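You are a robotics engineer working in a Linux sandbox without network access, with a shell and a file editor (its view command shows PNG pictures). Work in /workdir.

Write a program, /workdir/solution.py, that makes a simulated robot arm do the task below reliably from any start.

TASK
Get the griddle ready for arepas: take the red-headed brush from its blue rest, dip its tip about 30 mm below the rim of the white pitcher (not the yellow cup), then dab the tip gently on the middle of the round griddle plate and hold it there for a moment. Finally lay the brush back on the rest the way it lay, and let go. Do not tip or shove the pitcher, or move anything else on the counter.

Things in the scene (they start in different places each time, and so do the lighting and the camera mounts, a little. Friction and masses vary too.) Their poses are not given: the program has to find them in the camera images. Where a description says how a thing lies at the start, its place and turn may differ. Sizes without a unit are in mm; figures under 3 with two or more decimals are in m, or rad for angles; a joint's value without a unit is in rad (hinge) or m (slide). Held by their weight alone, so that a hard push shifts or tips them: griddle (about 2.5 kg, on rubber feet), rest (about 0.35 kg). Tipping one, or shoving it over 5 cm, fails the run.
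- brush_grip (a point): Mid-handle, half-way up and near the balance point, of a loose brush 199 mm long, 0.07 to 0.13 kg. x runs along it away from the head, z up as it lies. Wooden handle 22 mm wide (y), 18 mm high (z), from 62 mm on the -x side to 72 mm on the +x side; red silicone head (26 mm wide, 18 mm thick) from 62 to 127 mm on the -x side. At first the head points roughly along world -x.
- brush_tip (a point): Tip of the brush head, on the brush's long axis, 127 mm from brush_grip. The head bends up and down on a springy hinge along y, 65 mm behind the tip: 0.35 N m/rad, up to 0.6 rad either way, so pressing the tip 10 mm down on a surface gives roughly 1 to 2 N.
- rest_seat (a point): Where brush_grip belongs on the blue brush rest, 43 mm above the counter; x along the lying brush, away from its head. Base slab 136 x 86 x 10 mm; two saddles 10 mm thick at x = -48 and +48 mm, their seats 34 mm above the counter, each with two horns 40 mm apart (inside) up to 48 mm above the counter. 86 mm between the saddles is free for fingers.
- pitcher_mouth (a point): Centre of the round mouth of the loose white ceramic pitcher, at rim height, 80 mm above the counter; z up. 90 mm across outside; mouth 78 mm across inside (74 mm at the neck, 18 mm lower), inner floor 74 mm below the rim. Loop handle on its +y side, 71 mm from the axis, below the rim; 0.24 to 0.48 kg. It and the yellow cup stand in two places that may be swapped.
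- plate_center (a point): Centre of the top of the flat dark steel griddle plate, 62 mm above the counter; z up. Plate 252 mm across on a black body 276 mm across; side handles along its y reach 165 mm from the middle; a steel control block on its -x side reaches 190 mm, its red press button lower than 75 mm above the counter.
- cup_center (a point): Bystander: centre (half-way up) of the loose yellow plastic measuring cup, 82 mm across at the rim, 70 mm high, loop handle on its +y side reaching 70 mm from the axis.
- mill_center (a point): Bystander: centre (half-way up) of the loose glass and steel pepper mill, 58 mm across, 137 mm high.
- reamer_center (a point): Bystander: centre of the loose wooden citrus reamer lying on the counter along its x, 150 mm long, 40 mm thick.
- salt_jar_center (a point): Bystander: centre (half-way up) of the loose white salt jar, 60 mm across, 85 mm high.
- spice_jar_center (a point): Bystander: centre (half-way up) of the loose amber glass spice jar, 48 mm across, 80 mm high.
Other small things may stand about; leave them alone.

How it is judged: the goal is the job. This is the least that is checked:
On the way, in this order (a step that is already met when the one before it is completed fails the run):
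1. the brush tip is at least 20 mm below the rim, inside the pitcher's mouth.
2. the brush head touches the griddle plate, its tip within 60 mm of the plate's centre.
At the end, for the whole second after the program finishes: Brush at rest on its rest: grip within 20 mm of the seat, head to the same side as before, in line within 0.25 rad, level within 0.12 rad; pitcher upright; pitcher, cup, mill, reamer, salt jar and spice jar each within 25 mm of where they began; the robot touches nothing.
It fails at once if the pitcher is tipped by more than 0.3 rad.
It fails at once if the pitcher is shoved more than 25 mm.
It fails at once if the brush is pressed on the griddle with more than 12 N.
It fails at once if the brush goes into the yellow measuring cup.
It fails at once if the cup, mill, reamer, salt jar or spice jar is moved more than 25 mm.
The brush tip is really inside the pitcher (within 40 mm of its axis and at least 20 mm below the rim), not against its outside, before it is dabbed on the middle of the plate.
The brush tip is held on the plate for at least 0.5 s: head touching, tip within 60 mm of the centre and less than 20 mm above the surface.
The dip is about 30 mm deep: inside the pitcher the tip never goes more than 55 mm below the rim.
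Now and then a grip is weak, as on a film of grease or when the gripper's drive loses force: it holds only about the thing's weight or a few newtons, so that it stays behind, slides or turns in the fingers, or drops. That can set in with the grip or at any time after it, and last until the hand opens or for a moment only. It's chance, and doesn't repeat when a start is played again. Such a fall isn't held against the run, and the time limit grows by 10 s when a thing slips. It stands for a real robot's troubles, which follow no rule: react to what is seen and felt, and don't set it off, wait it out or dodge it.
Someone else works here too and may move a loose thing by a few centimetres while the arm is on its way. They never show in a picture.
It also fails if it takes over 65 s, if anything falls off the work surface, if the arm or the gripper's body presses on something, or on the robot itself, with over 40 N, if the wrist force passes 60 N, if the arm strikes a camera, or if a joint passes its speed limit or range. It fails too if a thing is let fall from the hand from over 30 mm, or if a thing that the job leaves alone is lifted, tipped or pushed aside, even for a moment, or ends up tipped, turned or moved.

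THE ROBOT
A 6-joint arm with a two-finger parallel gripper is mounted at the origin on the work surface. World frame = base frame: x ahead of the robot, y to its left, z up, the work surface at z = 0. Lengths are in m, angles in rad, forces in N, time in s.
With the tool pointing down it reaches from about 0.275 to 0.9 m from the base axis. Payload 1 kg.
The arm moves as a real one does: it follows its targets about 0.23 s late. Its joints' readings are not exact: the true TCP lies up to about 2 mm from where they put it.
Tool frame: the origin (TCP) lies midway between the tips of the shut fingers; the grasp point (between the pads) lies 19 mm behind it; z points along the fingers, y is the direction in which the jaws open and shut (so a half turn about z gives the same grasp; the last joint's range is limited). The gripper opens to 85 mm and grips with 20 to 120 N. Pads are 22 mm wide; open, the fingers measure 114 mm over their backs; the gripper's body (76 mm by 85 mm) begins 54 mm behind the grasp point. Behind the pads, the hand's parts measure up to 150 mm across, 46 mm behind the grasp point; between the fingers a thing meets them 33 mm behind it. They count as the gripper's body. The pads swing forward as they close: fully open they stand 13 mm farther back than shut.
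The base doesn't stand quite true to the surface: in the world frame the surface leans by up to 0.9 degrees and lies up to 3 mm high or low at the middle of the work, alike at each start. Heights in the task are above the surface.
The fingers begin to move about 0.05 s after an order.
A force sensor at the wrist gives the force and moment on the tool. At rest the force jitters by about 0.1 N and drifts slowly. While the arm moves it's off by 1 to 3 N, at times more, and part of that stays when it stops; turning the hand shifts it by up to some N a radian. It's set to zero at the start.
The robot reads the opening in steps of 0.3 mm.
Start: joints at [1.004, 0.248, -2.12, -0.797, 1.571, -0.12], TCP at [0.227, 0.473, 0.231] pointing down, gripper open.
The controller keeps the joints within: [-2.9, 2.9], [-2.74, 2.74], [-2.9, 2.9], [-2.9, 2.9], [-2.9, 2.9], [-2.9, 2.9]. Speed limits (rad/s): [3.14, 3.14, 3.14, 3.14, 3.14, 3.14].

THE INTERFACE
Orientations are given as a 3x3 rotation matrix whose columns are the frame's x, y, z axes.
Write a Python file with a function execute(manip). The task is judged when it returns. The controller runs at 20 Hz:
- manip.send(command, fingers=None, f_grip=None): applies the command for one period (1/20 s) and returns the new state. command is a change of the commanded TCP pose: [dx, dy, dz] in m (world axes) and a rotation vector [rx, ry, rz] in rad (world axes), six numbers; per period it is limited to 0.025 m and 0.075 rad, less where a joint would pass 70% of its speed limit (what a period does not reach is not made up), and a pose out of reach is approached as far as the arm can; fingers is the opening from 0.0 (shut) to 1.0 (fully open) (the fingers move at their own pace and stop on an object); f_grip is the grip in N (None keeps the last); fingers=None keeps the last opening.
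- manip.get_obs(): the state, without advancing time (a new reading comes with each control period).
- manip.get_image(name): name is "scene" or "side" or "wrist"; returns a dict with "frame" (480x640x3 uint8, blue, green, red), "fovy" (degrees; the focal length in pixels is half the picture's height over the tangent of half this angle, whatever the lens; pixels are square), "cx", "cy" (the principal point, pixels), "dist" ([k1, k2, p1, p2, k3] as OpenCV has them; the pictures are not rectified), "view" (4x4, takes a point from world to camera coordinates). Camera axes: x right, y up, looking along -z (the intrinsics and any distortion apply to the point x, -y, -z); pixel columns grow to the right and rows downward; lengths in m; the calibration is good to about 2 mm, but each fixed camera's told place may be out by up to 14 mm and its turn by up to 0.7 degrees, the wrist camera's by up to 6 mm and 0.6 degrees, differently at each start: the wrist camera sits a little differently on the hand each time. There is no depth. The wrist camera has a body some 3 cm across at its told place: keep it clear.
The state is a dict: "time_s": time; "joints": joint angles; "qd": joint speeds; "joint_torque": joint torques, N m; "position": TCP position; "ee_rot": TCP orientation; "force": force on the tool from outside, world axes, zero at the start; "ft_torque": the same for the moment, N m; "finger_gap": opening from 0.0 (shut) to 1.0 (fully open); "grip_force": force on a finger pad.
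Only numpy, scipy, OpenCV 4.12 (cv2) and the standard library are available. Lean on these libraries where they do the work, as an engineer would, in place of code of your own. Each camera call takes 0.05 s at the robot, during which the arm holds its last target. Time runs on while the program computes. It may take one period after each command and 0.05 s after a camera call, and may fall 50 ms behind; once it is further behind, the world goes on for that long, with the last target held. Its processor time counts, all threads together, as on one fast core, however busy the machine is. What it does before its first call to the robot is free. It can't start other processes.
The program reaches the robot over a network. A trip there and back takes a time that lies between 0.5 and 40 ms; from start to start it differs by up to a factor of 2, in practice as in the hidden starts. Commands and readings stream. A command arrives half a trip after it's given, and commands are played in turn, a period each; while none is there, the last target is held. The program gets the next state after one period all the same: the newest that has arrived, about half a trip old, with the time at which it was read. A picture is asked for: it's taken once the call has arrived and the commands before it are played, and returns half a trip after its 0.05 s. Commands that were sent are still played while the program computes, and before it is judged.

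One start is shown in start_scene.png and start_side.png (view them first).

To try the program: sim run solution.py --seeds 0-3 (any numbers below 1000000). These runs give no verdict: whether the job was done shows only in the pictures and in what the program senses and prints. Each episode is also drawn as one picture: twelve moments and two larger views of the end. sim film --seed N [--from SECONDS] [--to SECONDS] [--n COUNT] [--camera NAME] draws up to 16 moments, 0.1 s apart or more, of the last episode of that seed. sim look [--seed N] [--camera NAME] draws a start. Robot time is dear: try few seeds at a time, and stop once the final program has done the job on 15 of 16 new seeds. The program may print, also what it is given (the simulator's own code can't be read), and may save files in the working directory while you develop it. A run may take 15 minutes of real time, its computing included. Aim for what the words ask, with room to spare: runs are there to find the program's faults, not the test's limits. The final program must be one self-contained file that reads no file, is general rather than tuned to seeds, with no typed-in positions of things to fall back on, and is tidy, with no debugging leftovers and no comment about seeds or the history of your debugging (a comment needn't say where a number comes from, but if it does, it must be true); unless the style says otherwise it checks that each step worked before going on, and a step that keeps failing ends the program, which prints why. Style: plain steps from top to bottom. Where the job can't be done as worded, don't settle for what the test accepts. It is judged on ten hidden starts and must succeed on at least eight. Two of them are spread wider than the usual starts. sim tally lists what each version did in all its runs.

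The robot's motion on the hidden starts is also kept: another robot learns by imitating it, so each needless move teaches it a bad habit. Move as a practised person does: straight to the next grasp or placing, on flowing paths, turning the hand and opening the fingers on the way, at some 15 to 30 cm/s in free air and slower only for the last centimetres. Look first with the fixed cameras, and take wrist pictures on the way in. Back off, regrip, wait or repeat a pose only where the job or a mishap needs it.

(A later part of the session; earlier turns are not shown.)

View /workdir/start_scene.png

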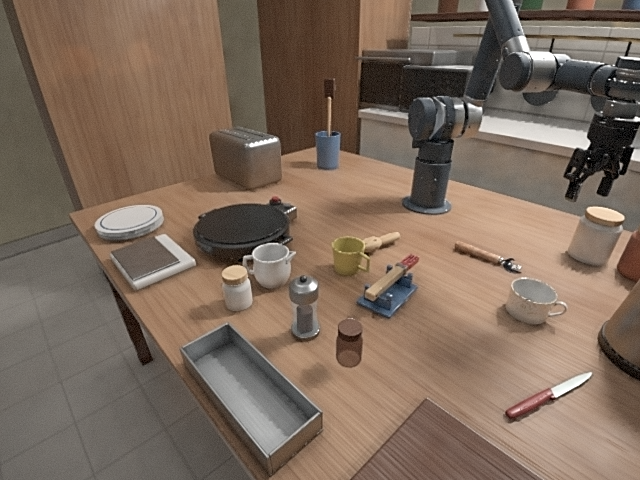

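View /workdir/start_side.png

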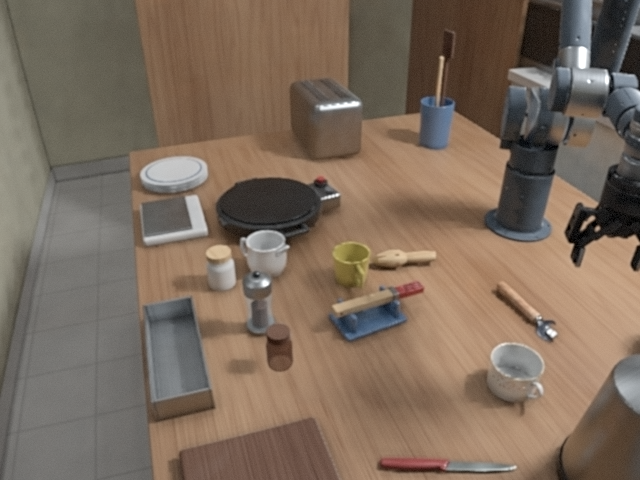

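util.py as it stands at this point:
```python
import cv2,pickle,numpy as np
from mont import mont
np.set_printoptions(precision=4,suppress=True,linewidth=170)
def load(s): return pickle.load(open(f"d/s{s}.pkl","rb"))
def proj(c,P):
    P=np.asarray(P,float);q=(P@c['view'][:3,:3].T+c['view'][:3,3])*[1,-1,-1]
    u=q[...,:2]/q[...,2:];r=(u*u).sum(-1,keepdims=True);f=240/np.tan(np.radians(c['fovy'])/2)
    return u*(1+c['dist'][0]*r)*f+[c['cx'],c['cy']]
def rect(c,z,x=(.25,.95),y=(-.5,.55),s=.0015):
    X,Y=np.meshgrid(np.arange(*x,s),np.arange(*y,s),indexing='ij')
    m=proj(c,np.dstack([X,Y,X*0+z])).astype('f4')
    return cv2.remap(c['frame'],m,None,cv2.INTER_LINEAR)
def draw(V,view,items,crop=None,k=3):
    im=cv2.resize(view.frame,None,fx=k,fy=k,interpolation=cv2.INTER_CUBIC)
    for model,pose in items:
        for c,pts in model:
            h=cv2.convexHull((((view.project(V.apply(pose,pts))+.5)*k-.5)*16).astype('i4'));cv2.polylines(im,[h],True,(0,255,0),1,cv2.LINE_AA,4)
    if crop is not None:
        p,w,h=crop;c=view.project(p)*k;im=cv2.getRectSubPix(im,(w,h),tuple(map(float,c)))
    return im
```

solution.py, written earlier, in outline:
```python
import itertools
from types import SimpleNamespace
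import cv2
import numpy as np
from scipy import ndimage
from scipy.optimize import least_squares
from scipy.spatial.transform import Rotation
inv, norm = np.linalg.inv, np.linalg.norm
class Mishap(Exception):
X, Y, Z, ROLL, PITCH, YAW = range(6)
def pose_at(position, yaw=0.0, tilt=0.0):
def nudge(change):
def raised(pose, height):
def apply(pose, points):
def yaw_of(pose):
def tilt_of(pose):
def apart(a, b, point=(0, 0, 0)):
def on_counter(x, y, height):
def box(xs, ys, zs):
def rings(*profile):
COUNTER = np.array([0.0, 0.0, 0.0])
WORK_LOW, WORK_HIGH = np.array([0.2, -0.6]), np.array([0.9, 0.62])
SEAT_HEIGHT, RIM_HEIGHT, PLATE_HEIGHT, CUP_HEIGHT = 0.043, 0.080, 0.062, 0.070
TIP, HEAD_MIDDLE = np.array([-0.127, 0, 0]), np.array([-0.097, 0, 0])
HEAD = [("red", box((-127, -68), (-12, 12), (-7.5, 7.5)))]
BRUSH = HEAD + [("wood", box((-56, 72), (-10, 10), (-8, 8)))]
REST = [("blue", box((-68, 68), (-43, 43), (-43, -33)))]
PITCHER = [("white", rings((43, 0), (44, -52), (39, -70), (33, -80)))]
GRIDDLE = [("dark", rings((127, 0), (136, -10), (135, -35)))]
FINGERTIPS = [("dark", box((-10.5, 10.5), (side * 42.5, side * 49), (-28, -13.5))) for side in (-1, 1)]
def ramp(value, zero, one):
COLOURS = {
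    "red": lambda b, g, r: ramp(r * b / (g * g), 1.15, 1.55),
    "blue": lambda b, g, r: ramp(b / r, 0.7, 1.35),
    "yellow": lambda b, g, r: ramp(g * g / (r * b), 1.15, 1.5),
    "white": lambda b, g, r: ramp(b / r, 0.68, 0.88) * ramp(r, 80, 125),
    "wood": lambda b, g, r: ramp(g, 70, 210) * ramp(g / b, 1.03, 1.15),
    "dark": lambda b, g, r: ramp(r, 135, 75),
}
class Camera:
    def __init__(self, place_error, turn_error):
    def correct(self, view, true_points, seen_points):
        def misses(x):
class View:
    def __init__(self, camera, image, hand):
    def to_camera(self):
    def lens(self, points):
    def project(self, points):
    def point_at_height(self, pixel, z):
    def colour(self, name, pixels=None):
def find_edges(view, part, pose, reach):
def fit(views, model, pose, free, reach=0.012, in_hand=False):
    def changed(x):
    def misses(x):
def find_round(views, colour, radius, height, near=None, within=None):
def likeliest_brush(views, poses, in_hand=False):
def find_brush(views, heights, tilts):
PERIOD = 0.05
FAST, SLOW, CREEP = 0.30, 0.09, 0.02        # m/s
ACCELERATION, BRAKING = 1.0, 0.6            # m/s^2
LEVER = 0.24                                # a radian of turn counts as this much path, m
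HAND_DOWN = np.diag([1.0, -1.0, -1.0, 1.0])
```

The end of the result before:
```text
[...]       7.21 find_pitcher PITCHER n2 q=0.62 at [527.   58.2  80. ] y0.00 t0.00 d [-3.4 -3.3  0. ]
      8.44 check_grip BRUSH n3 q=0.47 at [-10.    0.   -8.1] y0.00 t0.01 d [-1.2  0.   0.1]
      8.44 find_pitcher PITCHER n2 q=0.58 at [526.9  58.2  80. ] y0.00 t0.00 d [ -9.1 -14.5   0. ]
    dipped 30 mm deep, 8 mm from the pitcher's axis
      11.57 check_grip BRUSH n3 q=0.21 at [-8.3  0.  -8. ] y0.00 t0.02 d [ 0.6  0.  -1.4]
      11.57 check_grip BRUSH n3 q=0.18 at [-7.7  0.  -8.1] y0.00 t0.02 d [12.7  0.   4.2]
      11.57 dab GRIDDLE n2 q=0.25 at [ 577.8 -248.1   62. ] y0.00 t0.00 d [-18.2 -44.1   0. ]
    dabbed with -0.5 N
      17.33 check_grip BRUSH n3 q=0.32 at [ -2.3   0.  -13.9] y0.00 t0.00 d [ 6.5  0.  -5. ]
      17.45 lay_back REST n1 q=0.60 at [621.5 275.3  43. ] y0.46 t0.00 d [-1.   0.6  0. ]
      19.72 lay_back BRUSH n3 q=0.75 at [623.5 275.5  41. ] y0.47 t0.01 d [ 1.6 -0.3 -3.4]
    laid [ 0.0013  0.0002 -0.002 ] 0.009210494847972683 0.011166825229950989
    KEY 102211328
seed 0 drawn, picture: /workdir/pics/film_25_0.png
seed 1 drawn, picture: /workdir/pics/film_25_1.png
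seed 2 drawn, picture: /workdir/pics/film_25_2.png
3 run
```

```bash
cd /workdir; cat > show.py <<'E'
from util import *
import solution as V,sys
from solution import *
def views(D,f):
    o=[]
    for i,c,h in zip(f['ids'],f['cor'],f['hands']):
        cam=Camera(.007,.006);cam.correction=c;o.append(View(cam,D['pics'][i][1],h))
    return o
def run(s): return pickle.load(open(f'd/r{s}.pkl','rb'))
if __name__=="__main__":
  L=[]
  for s in sys.argv[1].split(','):
    D=run(s)
    for f in D['fits']:
        if not any(k in f['who']+f['nm'] for k in sys.argv[2].split(',')):continue
        t=D['pics'][f['ids'][0]][2]['time_s']
        if len(sys.argv)>3 and not float(sys.argv[3])<=t<=float(sys.argv[4]):continue
        for v,i in zip(views(D,f),f['ids']):
            p=v.hand@f['p'] if f['ih'] else f['p'];w=D['pics'][i][0]=='wrist'
            it=[(getattr(V,f['nm']),p)]
            im=cv2.resize(draw(V,v,it,None,1),(400,300),interpolation=cv2.INTER_AREA) if w else draw(V,v,it,(apply(p,[-.03,0,0]),400,300),2.2)
            cv2.putText(im,f"{s} {t:.1f} {f['who']}",(3,14),0,.5,(0,255,255));L.append(im)
  mont(L[:30],'m.png',5 if len(L)%3 else 6 if len(L)>9 else 3)
E
python3 show.py 0,1 check_grip; cp m.png m2.png; python3 show.py 1,2 PITCHER,GRIDDLE; sim film --seed 2 --from 11 --to 14 --n 8 --camera side
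```

View /workdir/m2.png

View /workdir/m.png

View /workdir/pics/film_25_2.png

```text
picture: /workdir/pics/part_0_2.png
```

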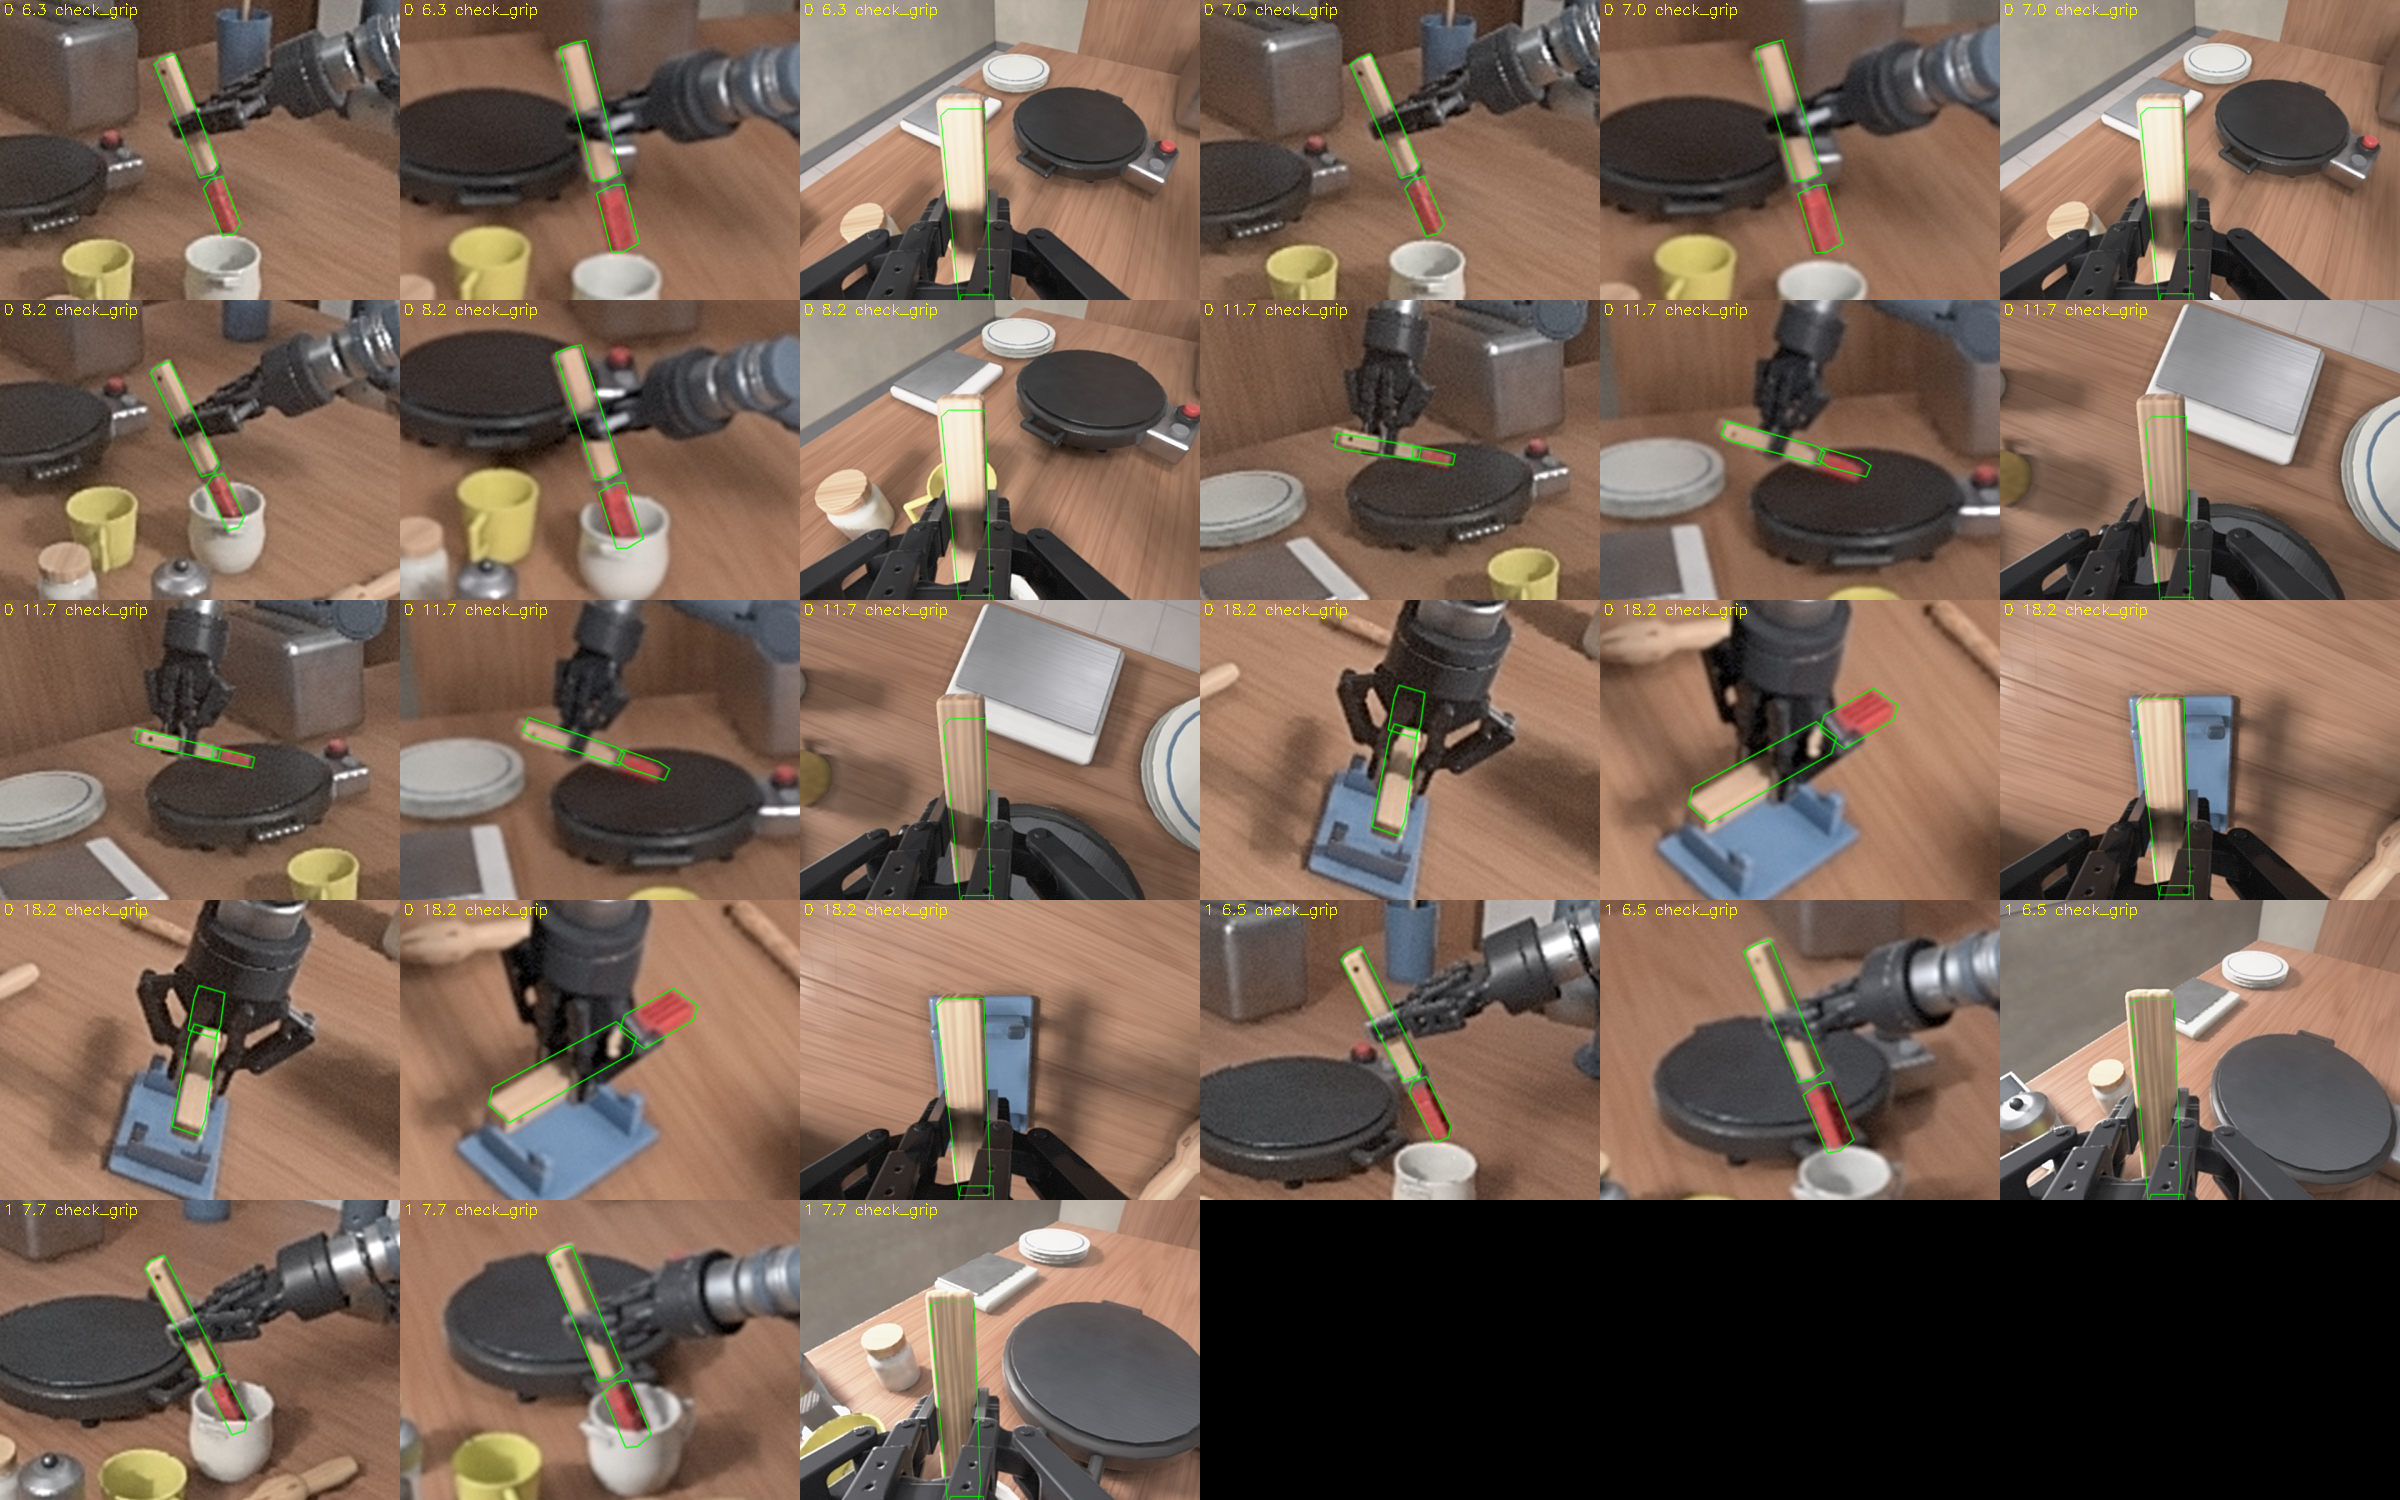

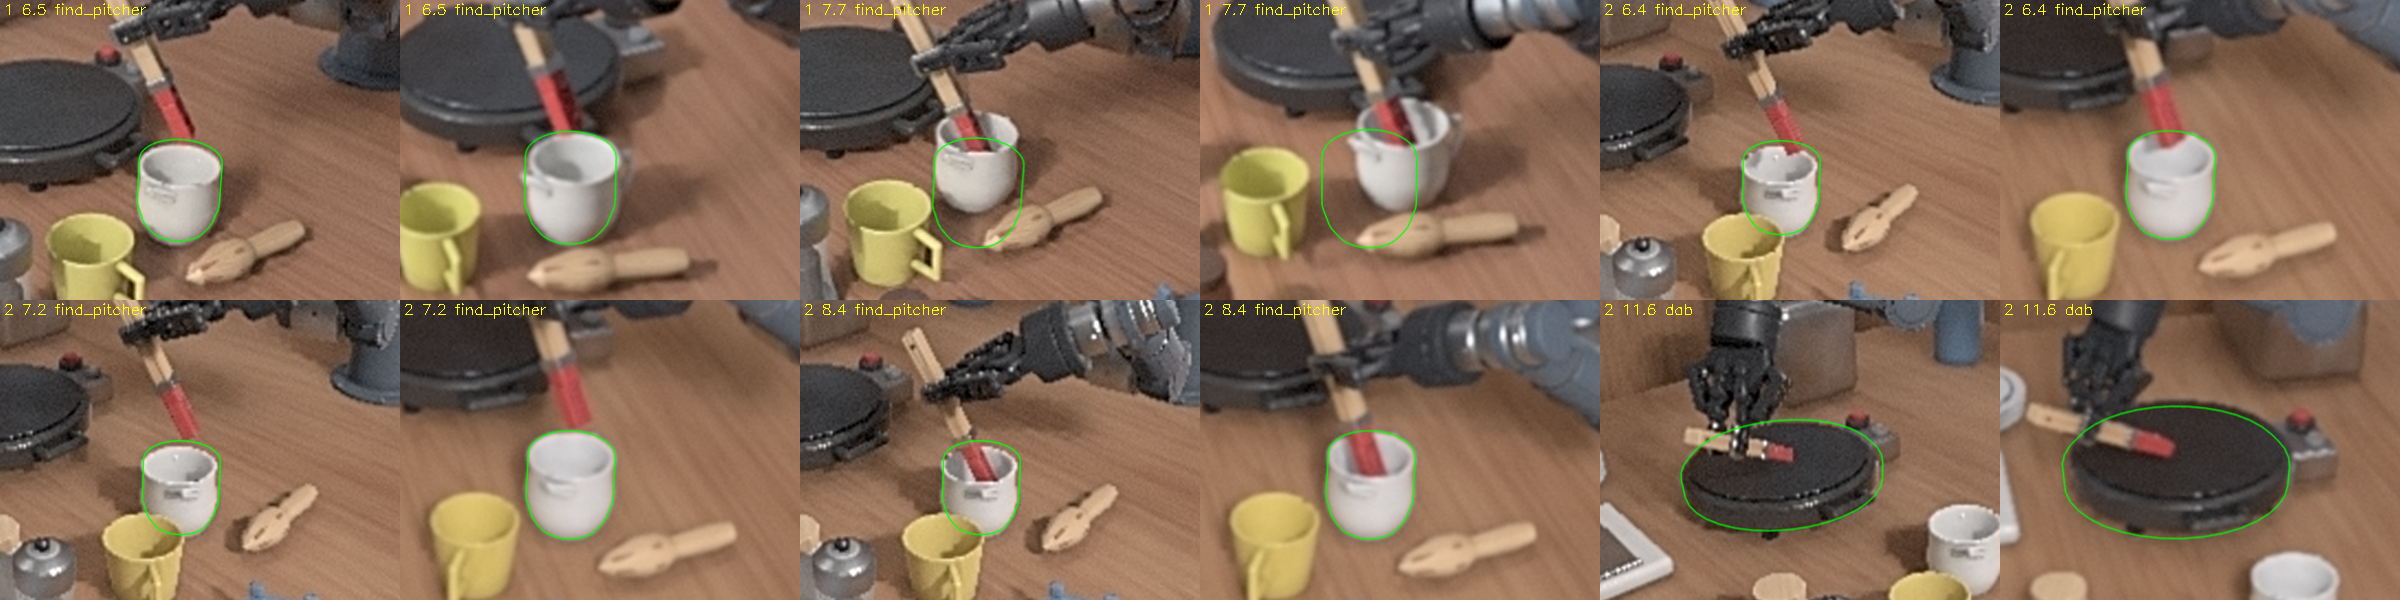

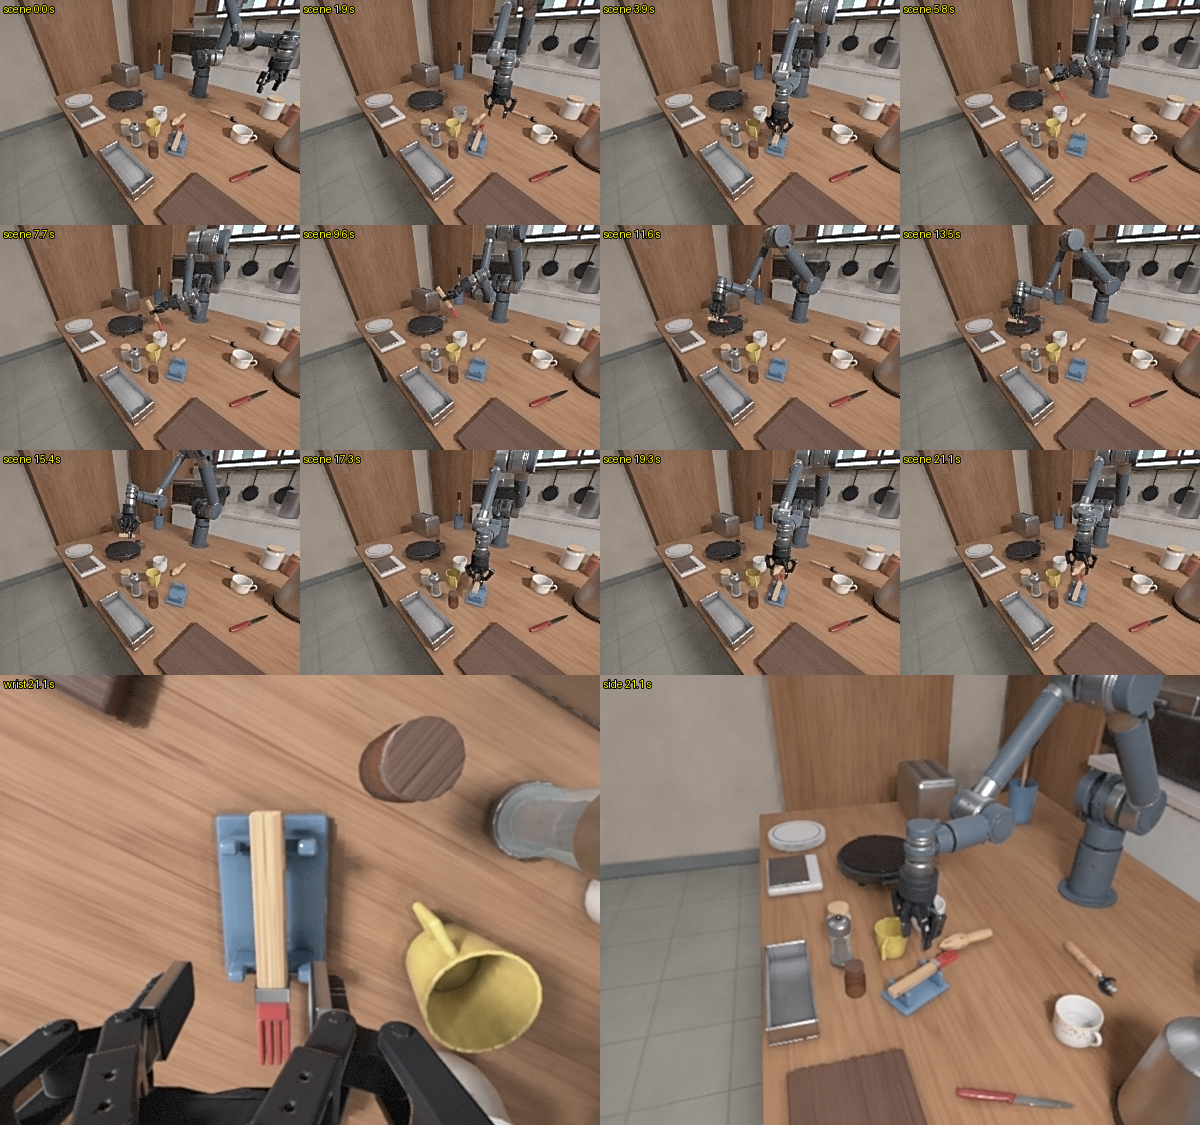

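View /workdir/pics/part_0_2.png

```bash
cd /workdir; cat > ba.py <<'E'
from show import *
def H(o):
    T=np.eye(4);T[:3,:3]=o['ee_rot'];T[:3,3]=o['position'];return T
HANDLE=[("wood",box((10,72),(-11,11),(-8.5,8.5)))]
out=[]
for s in sys.argv[1].split(','):
    D=run(s);F=D['fits'];first=lambda nm,who='':next((f for f in F if f['nm']==nm and who in f['who']),None)
    cams={n:Camera(*a) for n,a in dict(scene=(.007,.006),side=(.007,.006),wrist=(.003,.005)).items()}
    cams['wrist'].correction=first('REST')['cor'][0]
    vs=[(n,View(cams[n],i,H(o)),o) for n,i,o in D['pics']]
    P={'rest':first('REST')['p'],'pit':first('PITCHER')['p'],'held':pose_at((0,0,-.017))@HAND_DOWN,'brush':first('BRUSH')['p'],'fing':np.eye(4)}
    if first('GRIDDLE'):P['gr']=first('GRIDDLE')['p']
    for n,v,o in vs[:2]:
        sn,_=fit([v],BRUSH,find_brush([v],[.043],[0])[0],FLAT);v.camera.correct(v,[P['brush'][:3,3]],[sn[:3,3]])
    FR={'rest':[0,1,2,5],'pit':[0,1,2],'held':[0,2],'brush':[0,1,2,5],'gr':[0,1,2],'fing':[]}
    obs=[]
    for k,(n,v,o) in enumerate(vs):
        hold=.15<o['finger_gap']<.3;tilt=o['ee_rot'][2,0]
        if n=='wrist':
            if k==2:obs.append((v,'fing',FINGERTIPS,1))
            elif abs(tilt)<.2:obs.append((v,'rest',REST,0))
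            if k==3:obs.append((v,'brush',BRUSH,0))
            if hold:obs.append((v,'held',HANDLE,1))
            if tilt>.8 and 'gr' in P:obs.append((v,'gr',GRIDDLE,0))
        else:
            if hold:obs.append((v,'held',BRUSH,1))
            if k<2:obs+=[(v,'brush',BRUSH,0),(v,'pit',PITCHER,0)]+([(v,'gr',GRIDDLE,0)] if 'gr' in P else [])
            if tilt>.3:obs.append((v,'rest',REST,0))
    c=np.concatenate([np.r_[cm.correction[:3,3],cv2.Rodrigues(cm.correction[:3,:3])[0].ravel()]/cm.spread for cm in cams.values()])
    def un(x):
        for i,cm in enumerate(cams.values()):cm.correction=nudge(x[6*i:6*i+6]*cm.spread)
        Q={};j=18
        for k in P:
            ch=np.zeros(6);ch[FR[k]]=x[j:j+len(FR[k])];j+=len(FR[k]);Q[k]=P[k]@nudge(ch*[1,1,1,12,12,12]/1000)
        return Q
    x=np.r_[c,np.zeros(sum(len(FR[k]) for k in P))]
    for sp in(.016,.012,.008,.005,.004,.003):
        Q=un(x);E=[(v,k,v.hand if ih else np.eye(4),*find_edges(v,pt,(v.hand if ih else np.eye(4))@Q[k],sp)) for v,k,m,ih in obs for pt in m]
        def f(x):
            Q=un(x);return np.concatenate([1000*r*((v.project(apply(b@Q[k],p))-fo)*nn).sum(1) for v,k,b,p,nn,fo,r in E]+[x[:18]*.5]*16)
        r=least_squares(f,x,loss='cauchy',f_scale=.7+180*sp,max_nfev=15);x=r.x
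    Q=un(x);print('seed',s,np.median(abs(r.fun[r.fun!=0])))
    for k in Q:
        if k!='fing':print('  ',k,(Q[k][:3,3]*1000).round(1),((Q[k]-P[k])[:3,3]*1000).round(1))
    for i,(n,cm) in enumerate(cams.items()):print('  ',n,(x[6*i:6*i+6]*cm.spread*1000).round(1))
    out+=[Q[k][:3,3]-[0,0,h] for k,h in(('rest',.043),('brush',.043),('pit',.08),('gr',.062)) if k in Q]
out=np.array(out);A=np.c_[np.ones(len(out)),out[:,:2]];w=np.linalg.lstsq(A,out[:,2])[0];print(w,(A@w-out[:,2]).std())
E
OMP_NUM_THREADS=1 python3 ba.py 0,1,2
python3 -c "
from show import *
for s in (0,2):
  for o,c,f in run(s)['log']:
    if 11.2<o['time_s']<14.4: print(s,round(o['time_s'],2),(o['position']*1000).round(1),o['force'].round(2),o['ft_torque'].round(3))
" | awk 'NR%2'
```

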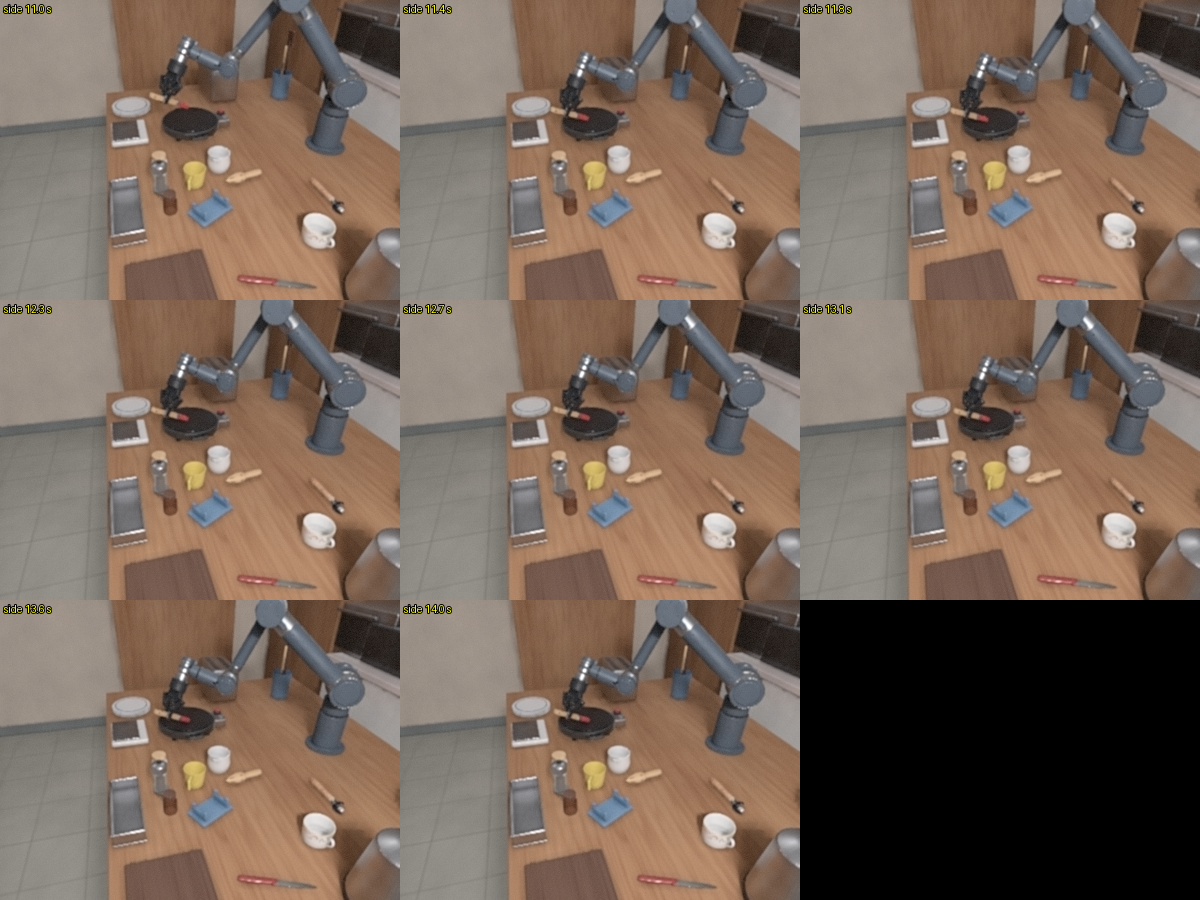

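```text
seed 0 1.0217756974869463
   rest [487.7 428.7  30.9] [ -8.6  -3.9 -12.1]
   pit [523.6  25.4  68. ] [ -7.3 -13.4 -12. ]
   held [-9.1  0.   0.6] [-9.1  0.  17.6]
   brush [489.7 426.8  33.7] [-9.4 -4.6 -9.3]
   gr [ 577.6 -354.2   51.1] [ -7.3 -20.1 -10.9]
   scene [ 20.4 -36.    0.6 -20.7 -13.5  19.6]
   side [ 8.8 -4.7 10.4 -2.4 -4.  18. ]
   wrist [ -1.7   2.9 -12.9   8.8  16.7  -3.4]
seed 1 0.6502808320384943
   rest [525.3 383.8  41.7] [-0.  -0.5 -1.3]
   pit [537.3  87.2  77. ] [-2.8 -6.4 -3. ]
   held [ -1.9   0.  -12.7] [-1.9  0.   4.3]
   brush [524.5 382.4  41. ] [-0.3  0.1 -2. ]
   scene [-3.3  5.1  6.9 -5.2  1.6 -8.6]
   side [-0.9 -2.8  6.7 -2.2  2.1  0.4]
   wrist [-3.8  3.2 -1.6 -2.8  0.5 -3.3]
seed 2 0.9014902773329816
   rest [617.5 274.6  43.1] [-5.  -0.   0.1]
   pit [520.   53.4  78.6] [-7.  -4.6 -1.4]
   held [ -6.    0.  -15.6] [-6.   0.   1.4]
   brush [620.1 273.8  41.8] [-5.7 -1.6 -1.2]
   gr [ 559.8 -278.6   54.1] [-18.  -30.4  -7.9]
   scene [10.3 10.2  9.3 -1.1 -1.5 -7.8]
   side [-8.9 17.5  4.6  1.4 -4.6  3. ]
   wrist [-1.4  4.1  3.5  4.5 19.   3.4]
[-0.0418  0.0642  0.0088] 0.003552767300492205
0 11.22 [ 692.  -292.7  180.1] [ 2.01 -1.72 -1.17] [-0.199  0.302 -0.073]
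0 11.32 [ 693.3 -293.4  165.1] [ 3.36 -3.6   1.48] [-0.22   0.204 -0.087]
0 11.42 [ 693.4 -292.9  154.1] [ 3.55 -3.79 -0.56] [-0.215  0.279 -0.084]
0 11.52 [ 694.  -292.6  149.2] [ 3.5  -2.56  0.8 ] [-0.171  0.26  -0.078]
0 11.62 [ 694.8 -292.8  148.1] [ 3.33 -2.61  1.83] [-0.179  0.25  -0.075]
0 11.99 [ 694.9 -292.4  146. ] [ 4.09 -2.5   1.51] [-0.194  0.225 -0.074]
0 12.09 [ 694.9 -292.3  145.8] [ 4.12 -2.58  1.53] [-0.202  0.237 -0.093]
0 12.19 [ 695.3 -291.9  145.6] [ 3.8  -2.81  1.71] [-0.203  0.241 -0.086]
0 12.29 [ 695.7 -290.6  141.5] [ 3.39 -2.13  1.8 ] [-0.164  0.236 -0.077]
0 12.39 [ 697.  -289.1  134.4] [ 2.91 -2.09  0.46] [-0.196  0.278 -0.088]
0 12.49 [ 698.9 -289.   131.2] [ 3.91 -1.83  1.72] [-0.183  0.218 -0.099]
0 12.59 [ 699.9 -289.1  129. ] [ 3.6  -1.99  1.61] [-0.17   0.23  -0.078]
0 12.69 [ 700.3 -289.2  127. ] [ 3.36 -2.66  1.54] [-0.194  0.241 -0.08 ]
0 12.79 [ 700.5 -289.3  125. ] [ 3.67 -1.99  1.51] [-0.176  0.233 -0.078]
0 12.89 [ 700.6 -289.4  123. ] [ 3.43 -2.84  1.68] [-0.189  0.247 -0.079]
0 12.99 [ 700.7 -289.4  120.9] [ 3.69 -3.12  1.81] [-0.194  0.24  -0.083]
0 13.09 [ 700.6 -289.4  119. ] [ 3.9  -2.24  1.6 ] [-0.177  0.244 -0.07 ]
0 13.19 [ 700.7 -289.4  118.2] [ 3.71 -2.34  1.74] [-0.182  0.243 -0.085]
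0 13.29 [ 700.8 -289.4  118. ] [ 3.47 -2.71  1.59] [-0.186  0.251 -0.072]
0 13.39 [ 700.8 -289.4  117.9] [ 3.55 -2.71  1.78] [-0.175  0.255 -0.061]
0 13.49 [ 700.8 -289.4  117.8] [ 3.02 -2.5   1.7 ] [-0.193  0.264 -0.087]
0 13.59 [ 700.8 -289.4  117.7] [ 3.24 -2.55  1.63] [-0.197  0.26  -0.083]
0 13.69 [ 700.7 -289.4  117.7] [ 3.38 -2.47  1.87] [-0.189  0.257 -0.058]
0 13.79 [ 700.7 -289.4  117.6] [ 3.17 -2.7   1.65] [-0.188  0.249 -0.09 ]
0 13.89 [ 700.7 -289.4  117.6] [ 3.37 -2.53  1.56] [-0.186  0.261 -0.076]
0 13.99 [ 700.7 -289.4  117.6] [ 3.29 -2.67  1.84] [-0.186  0.26  -0.093]
0 14.09 [ 700.7 -289.4  117.6] [ 3.25 -2.62  1.62] [-0.18   0.255 -0.071]
0 14.19 [ 700.1 -289.2  118.8] [ 3.16 -2.62 -0.09] [-0.202  0.326 -0.075]
0 14.29 [ 700.5 -289.4  130.6] [ 3.94 -1.95  1.  ] [-0.198  0.274 -0.083]
0 14.39 [ 700.8 -289.6  151.1] [ 3.87 -3.24  0.95] [-0.206  0.263 -0.077]
2 11.26 [ 703.3 -150.3  166.5] [-0.29 -0.91 -1.78] [-0.219  0.413 -0.007]
2 11.36 [ 703.9 -149.9  156.3] [-1.5  -1.57 -2.49] [-0.225  0.433 -0.014]
2 11.46 [ 704.6 -149.7  152. ] [-1.13 -0.91 -1.1 ] [-0.209  0.404 -0.016]
2 11.82 [ 705.5 -149.3  149. ] [-0.59 -1.27 -0.65] [-0.198  0.411 -0.007]
2 11.92 [ 705.7 -149.3  148.9] [-0.81 -1.02 -0.67] [-0.203  0.405  0.003]
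2 12.02 [ 705.7 -149.2  148.7] [-0.68 -1.08 -0.89] [-0.207  0.404 -0.005]
2 12.12 [ 705.1 -151.5  148. ] [-0.56 -0.31 -1.98] [-0.151  0.386 -0.006]
2 12.22 [ 703.3 -158.3  146.6] [ 0.14 -1.23 -0.82] [-0.192  0.406 -0.01 ]
2 12.32 [ 700.4 -165.8  144.3] [-0.6  -1.12 -0.77] [-0.209  0.403 -0.021]
2 12.42 [ 696.6 -173.4  141. ] [-1.16 -0.71 -0.84] [-0.199  0.438 -0.008]
2 12.52 [ 693.3 -181.2  138.3] [-0.26 -2.38 -1.62] [-0.212  0.417 -0.021]
2 12.62 [ 690.5 -187.6  135.5] [-1.07 -2.35 -0.66] [-0.232  0.412 -0.02 ]
2 12.72 [ 689.  -190.3  133. ] [-0.62 -1.38 -0.73] [-0.219  0.433 -0.03 ]
2 12.82 [ 688.5 -191.5  131. ] [-1.16 -0.77 -0.7 ] [-0.221  0.419 -0.018]
2 12.92 [ 688.2 -191.9  128.8] [-1.49 -1.06 -1.03] [-0.211  0.427 -0.031]
2 13.02 [ 687.9 -192.2  126.7] [-0.97 -0.96 -1.1 ] [-0.2    0.414 -0.02 ]
2 13.12 [ 687.7 -192.3  124.6] [-0.86 -1.12 -0.96] [-0.198  0.4   -0.015]
2 13.22 [ 687.4 -192.4  122.4] [-1.16 -1.27 -1.35] [-0.209  0.412 -0.018]
2 13.32 [ 687.2 -192.5  121. ] [-0.8  -0.7  -1.07] [-0.209  0.408 -0.012]
2 13.42 [ 687.2 -192.5  120.6] [-1.15 -1.35 -1.  ] [-0.199  0.399 -0.027]
2 13.52 [ 687.2 -192.6  120.4] [-1.16 -1.2  -0.96] [-0.193  0.409 -0.021]
2 13.62 [ 687.2 -192.6  120.3] [-1.03 -1.17 -0.84] [-0.2    0.4   -0.001]
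2 13.72 [ 687.2 -192.6  120.2] [-0.99 -1.18 -1.04] [-0.209  0.422 -0.017]
2 13.82 [ 687.5 -192.8  120.5] [-0.68 -1.29 -0.98] [-0.2    0.417 -0.01 ]
2 13.92 [ 687.6 -192.8  120.6] [-0.55 -1.07 -1.18] [-0.213  0.421  0.002]
2 14.02 [ 687.7 -192.9  120.6] [-0.87 -1.36 -1.27] [-0.202  0.426 -0.02 ]
2 14.12 [ 687.7 -192.9  120.6] [-0.76 -1.04 -1.4 ] [-0.179  0.408 -0.019]
2 14.22 [ 687.7 -192.9  120.7] [-0.67 -1.04 -1.31] [-0.205  0.417 -0.018]
2 14.32 [ 687.6 -192.9  120.9] [-0.35 -0.55 -1.95] [-0.231  0.431 -0.006]
```

```bash
cd /workdir; cat > t5.py <<'E'
from show import *
def H(o):
    T=np.eye(4);T[:3,:3]=o['ee_rot'];T[:3,3]=o['position'];return T
held=pose_at((0,0,-.0135))@HAND_DOWN
for s in sys.argv[1].split(','):
    D=run(s);F=D['fits'];first=lambda nm,who='':next((f for f in F if f['nm']==nm and who in f['who']),None)
    held=first('BRUSH','check')['p0'];print(s,held[:3,3])
    for cn in('scene','side'):
      for k,(n,i,o) in enumerate(D['pics']):
        if n!=cn:continue
        v=View(Camera(.007,.006),i,H(o));T=[]
        if k<2:T.append(('brush',BRUSH,first('BRUSH')['p']))
        if .15<o['finger_gap']<.3:T.append(('held',BRUSH,v.hand@held))
        if k in(4,5):T.append(('rest',REST,first('REST')['p']))
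        for nm,m,p in T:
            R=inv(v.told)[:3,:3]
            q,sh=max((fit([v],m,pose_at(R@[a,b,0])@p,[X,Y,Z],.008) for a in(-.012,0,.012) for b in(-.018,-.006,.006,.018)),key=lambda r:r[1])
            c=(-.03,0,0);d=v.project(apply(q,c))-v.project(apply(p,c))
            print('  ',n,nm,round(o['time_s'],1),apply(p,c).round(3),v.project(apply(p,c)).round(),'px',d.round(1),'mm',(d*apply(v.told@p,c)[2]/v.focal*1000).round(1),round(sh,2))
    for k,(n,i,o) in enumerate(D['pics']):
        if n=='wrist':print('   w',round(o['time_s'],2),(inv(H(o))@inv(i['view']))[:3,3]*1000)
E
OMP_NUM_THREADS=1 python3 t5.py 0,1,2
```

```text
0 [-0.0005  0.     -0.0154]
   scene brush 0.1 [0.471 0.422 0.043] [477. 325.] px [ 2.2 -7. ] mm [  4.4 -13.6] 0.83
   scene held 6.3 [0.544 0.01  0.208] [316. 190.] px [-0.  -2.6] mm [-0.  -6.1] 0.48
   scene rest 6.3 [0.468 0.422 0.043] [478. 325.] px [ 2.1 -7.3] mm [  4.2 -14.4] 0.85
   scene held 7.0 [0.549 0.01  0.217] [314. 187.] px [-0.5 -1.8] mm [-1.2 -4. ] 0.57
   scene held 8.2 [0.549 0.01  0.148] [314. 214.] px [ 0.9 -1.6] mm [ 2.1 -3.9] 0.4
   scene held 11.7 [ 0.663 -0.305  0.148] [210. 185.] px [ 1.7 -0.9] mm [ 4.6 -2.5] 0.36
   scene held 18.2 [0.476 0.427 0.091] [485. 310.] px [ 2.9 -5.4] mm [  5.4 -10.1] 0.4
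   side brush 0.1 [0.471 0.422 0.043] [436. 378.] px [1.7 0.4] mm [2.7 0.7] 0.87
   side held 6.4 [0.543 0.01  0.208] [326. 182.] px [-1.2  4.5] mm [-2.4  9.3] 0.68
   side rest 6.4 [0.468 0.422 0.043] [437. 378.] px [0.9 1.8] mm [1.4 2.9] 0.85
   side held 7.0 [0.549 0.01  0.217] [323. 178.] px [-1.2  4.8] mm [-2.4  9.7] 0.61
   side held 8.3 [0.549 0.01  0.148] [322. 208.] px [-0.7  4.6] mm [-1.5  9.7] 0.5
   side held 11.8 [ 0.663 -0.305  0.148] [243. 153.] px [3.7 5.4] mm [ 9.3 13.6] 0.39
   side held 18.2 [0.476 0.426 0.09 ] [439. 360.] px [-4.2  4.5] mm [-6.5  7.1] 0.41
   w 0.19 [  76.6767   23.2669 -142.552 ]
   w 1.77 [  73.6965   20.9935 -147.8934]
   w 6.47 [  76.9483   23.2546 -142.7312]
   w 7.12 [  76.2344   23.377  -142.8141]
   w 8.37 [  76.9074   23.2649 -142.7348]
   w 11.87 [  76.7787   23.2986 -142.7813]
   w 18.29 [  76.7013   23.1019 -142.8401]
   w 20.62 [  76.7161   23.2636 -142.2922]
1 [-0.0001  0.     -0.0153]
   scene brush 0.1 [0.497 0.392 0.043] [467. 312.] px [-1.9  3.5] mm [-3.6  6.6] 0.85
   scene held 6.5 [0.572 0.071 0.208] [325. 190.] px [-2.3  5.9] mm [-4.8 12.2] 0.57
   scene rest 6.5 [0.497 0.395 0.043] [468. 313.] px [-3.9  5.4] mm [-7.3 10.1] 0.8
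   scene held 7.7 [0.562 0.065 0.137] [326. 218.] px [-2.5  4.1] mm [-5.4  9.1] 0.49
   side brush 0.1 [0.497 0.392 0.043] [413. 361.] px [-0.1 -0.2] mm [-0.1 -0.4] 0.87
   side held 6.5 [0.572 0.071 0.208] [314. 197.] px [0.  1.1] mm [0.  2.1] 0.52
   side rest 6.5 [0.497 0.395 0.043] [414. 362.] px [-0.8  0.4] mm [-1.4  0.7] 0.9
   side held 7.8 [0.562 0.065 0.137] [318. 226.] px [0.9 2.3] mm [1.8 4.8] 0.63
   w 0.17 [  76.6461   23.2597 -142.5228]
   w 2.25 [  73.1366   22.1114 -147.3691]
   w 6.58 [  77.0175   23.2476 -142.7451]
   w 7.82 [  76.9915   23.2494 -142.7524]
2 [-0.0007  0.     -0.0152]
   scene brush 0.1 [0.599 0.263 0.043] [384. 301.] px [4.6 3.5] mm [9.4 7.2] 0.82
   scene held 6.4 [0.559 0.051 0.208] [329. 190.] px [4.5 7.2] mm [10.1 16.2] 0.76
   scene rest 6.4 [0.596 0.261 0.043] [384. 300.] px [5.1 5.3] mm [10.4 10.9] 0.8
   scene held 7.2 [0.547 0.032 0.216] [327. 183.] px [4.4 7.6] mm [ 9.9 17.3] 0.75
   scene held 8.4 [0.546 0.032 0.148] [327. 210.] px [4.5 6.5] mm [10.6 15.5] 0.66
   scene held 11.6 [ 0.674 -0.165  0.148] [238. 200.] px [5.9 5.2] mm [15.  13.3] 0.48
   scene held 17.3 [0.603 0.266 0.092] [386. 284.] px [4.5 3.5] mm [8.8 6.9] 0.29
   side brush 0.1 [0.599 0.263 0.043] [342. 322.] px [-4.8  7.6] mm [-9.  14.2] 0.85
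   side held 6.4 [0.559 0.052 0.208] [333. 191.] px [-5.9  9.8] mm [-12.1  20. ] 0.88
   side rest 6.4 [0.596 0.261 0.043] [343. 322.] px [-6.   9.4] mm [-11.3  17.7] 0.83
   side held 7.3 [0.546 0.032 0.217] [336. 182.] px [-5.3 10.1] mm [-11.   20.9] 0.86
   side held 8.5 [0.546 0.032 0.147] [335. 211.] px [-5.8 10.2] mm [-12.3  21.8] 0.75
   side held 11.6 [ 0.674 -0.165  0.148] [260. 176.] px [-3.2  6.9] mm [-7.5 16.5] 0.5
   side held 17.4 [0.603 0.265 0.092] [341. 304.] px [-5.8  7.9] mm [-10.7  14.4] 0.58
   w 0.18 [  76.6472   23.2641 -142.5007]
   w 2.26 [  73.7427   19.4602 -148.3526]
   w 6.49 [  77.0073   23.289  -142.6401]
   w 7.33 [  76.5374   23.0824 -142.6046]
   w 8.56 [  76.9407   23.2754 -142.7145]
   w 11.69 [  76.857    23.3026 -142.8798]
   w 17.45 [  76.7645   23.3208 -142.8831]
   w 19.83 [  76.6639   23.273  -142.2977]
```

```bash
cd /workdir; (cat solution.py; cat <<'E'
def execute(m):
    r=Robot(m)
    for x,y,h in((.66,.43,0),(.37,.33,0),(.40,-.10,0),(.50,-.36,.062),(.66,-.34,.062)):
        p=pose_at((x,y,h),0)@HAND_DOWN
        r.move(raised(p,.17-h),blend=.02,fingers=0);r.move(raised(p,.014));r.wait(.5);f=r.lift_force()
        r.move(raised(p,-.014),.008,until=lambda:r.lift_force(1)>f+2)
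        print(r.state['position']-[0,0,h],r.lift_force(1)-f)
        r.move(raised(p,.17-h),blend=.02)
E
) > probe2.py; sim run probe2.py --seeds 0
```

```text
seed 0: ran (28.16 s)
  peaks (forces smoothed over 0.04 s; joint_speed as a share of its limit): {'wrist_N': 13.79, 'joint_speed': 0.41}
  printed:
    [0.65985362 0.43049204 0.00140281] 3.6460732180562077
    [0.36986957 0.33050964 0.00278892] 3.247775308312848
    [ 0.39986014 -0.09954348 -0.00085222] 3.040182915904524
    [ 0.49976758 -0.35949609 -0.00359472] 2.9772312467686324
    [ 0.65973214 -0.33946958 -0.00459356] 2.0008914216987326
seed 0 drawn, picture: /workdir/pics/film_26_0.png
1 run
```

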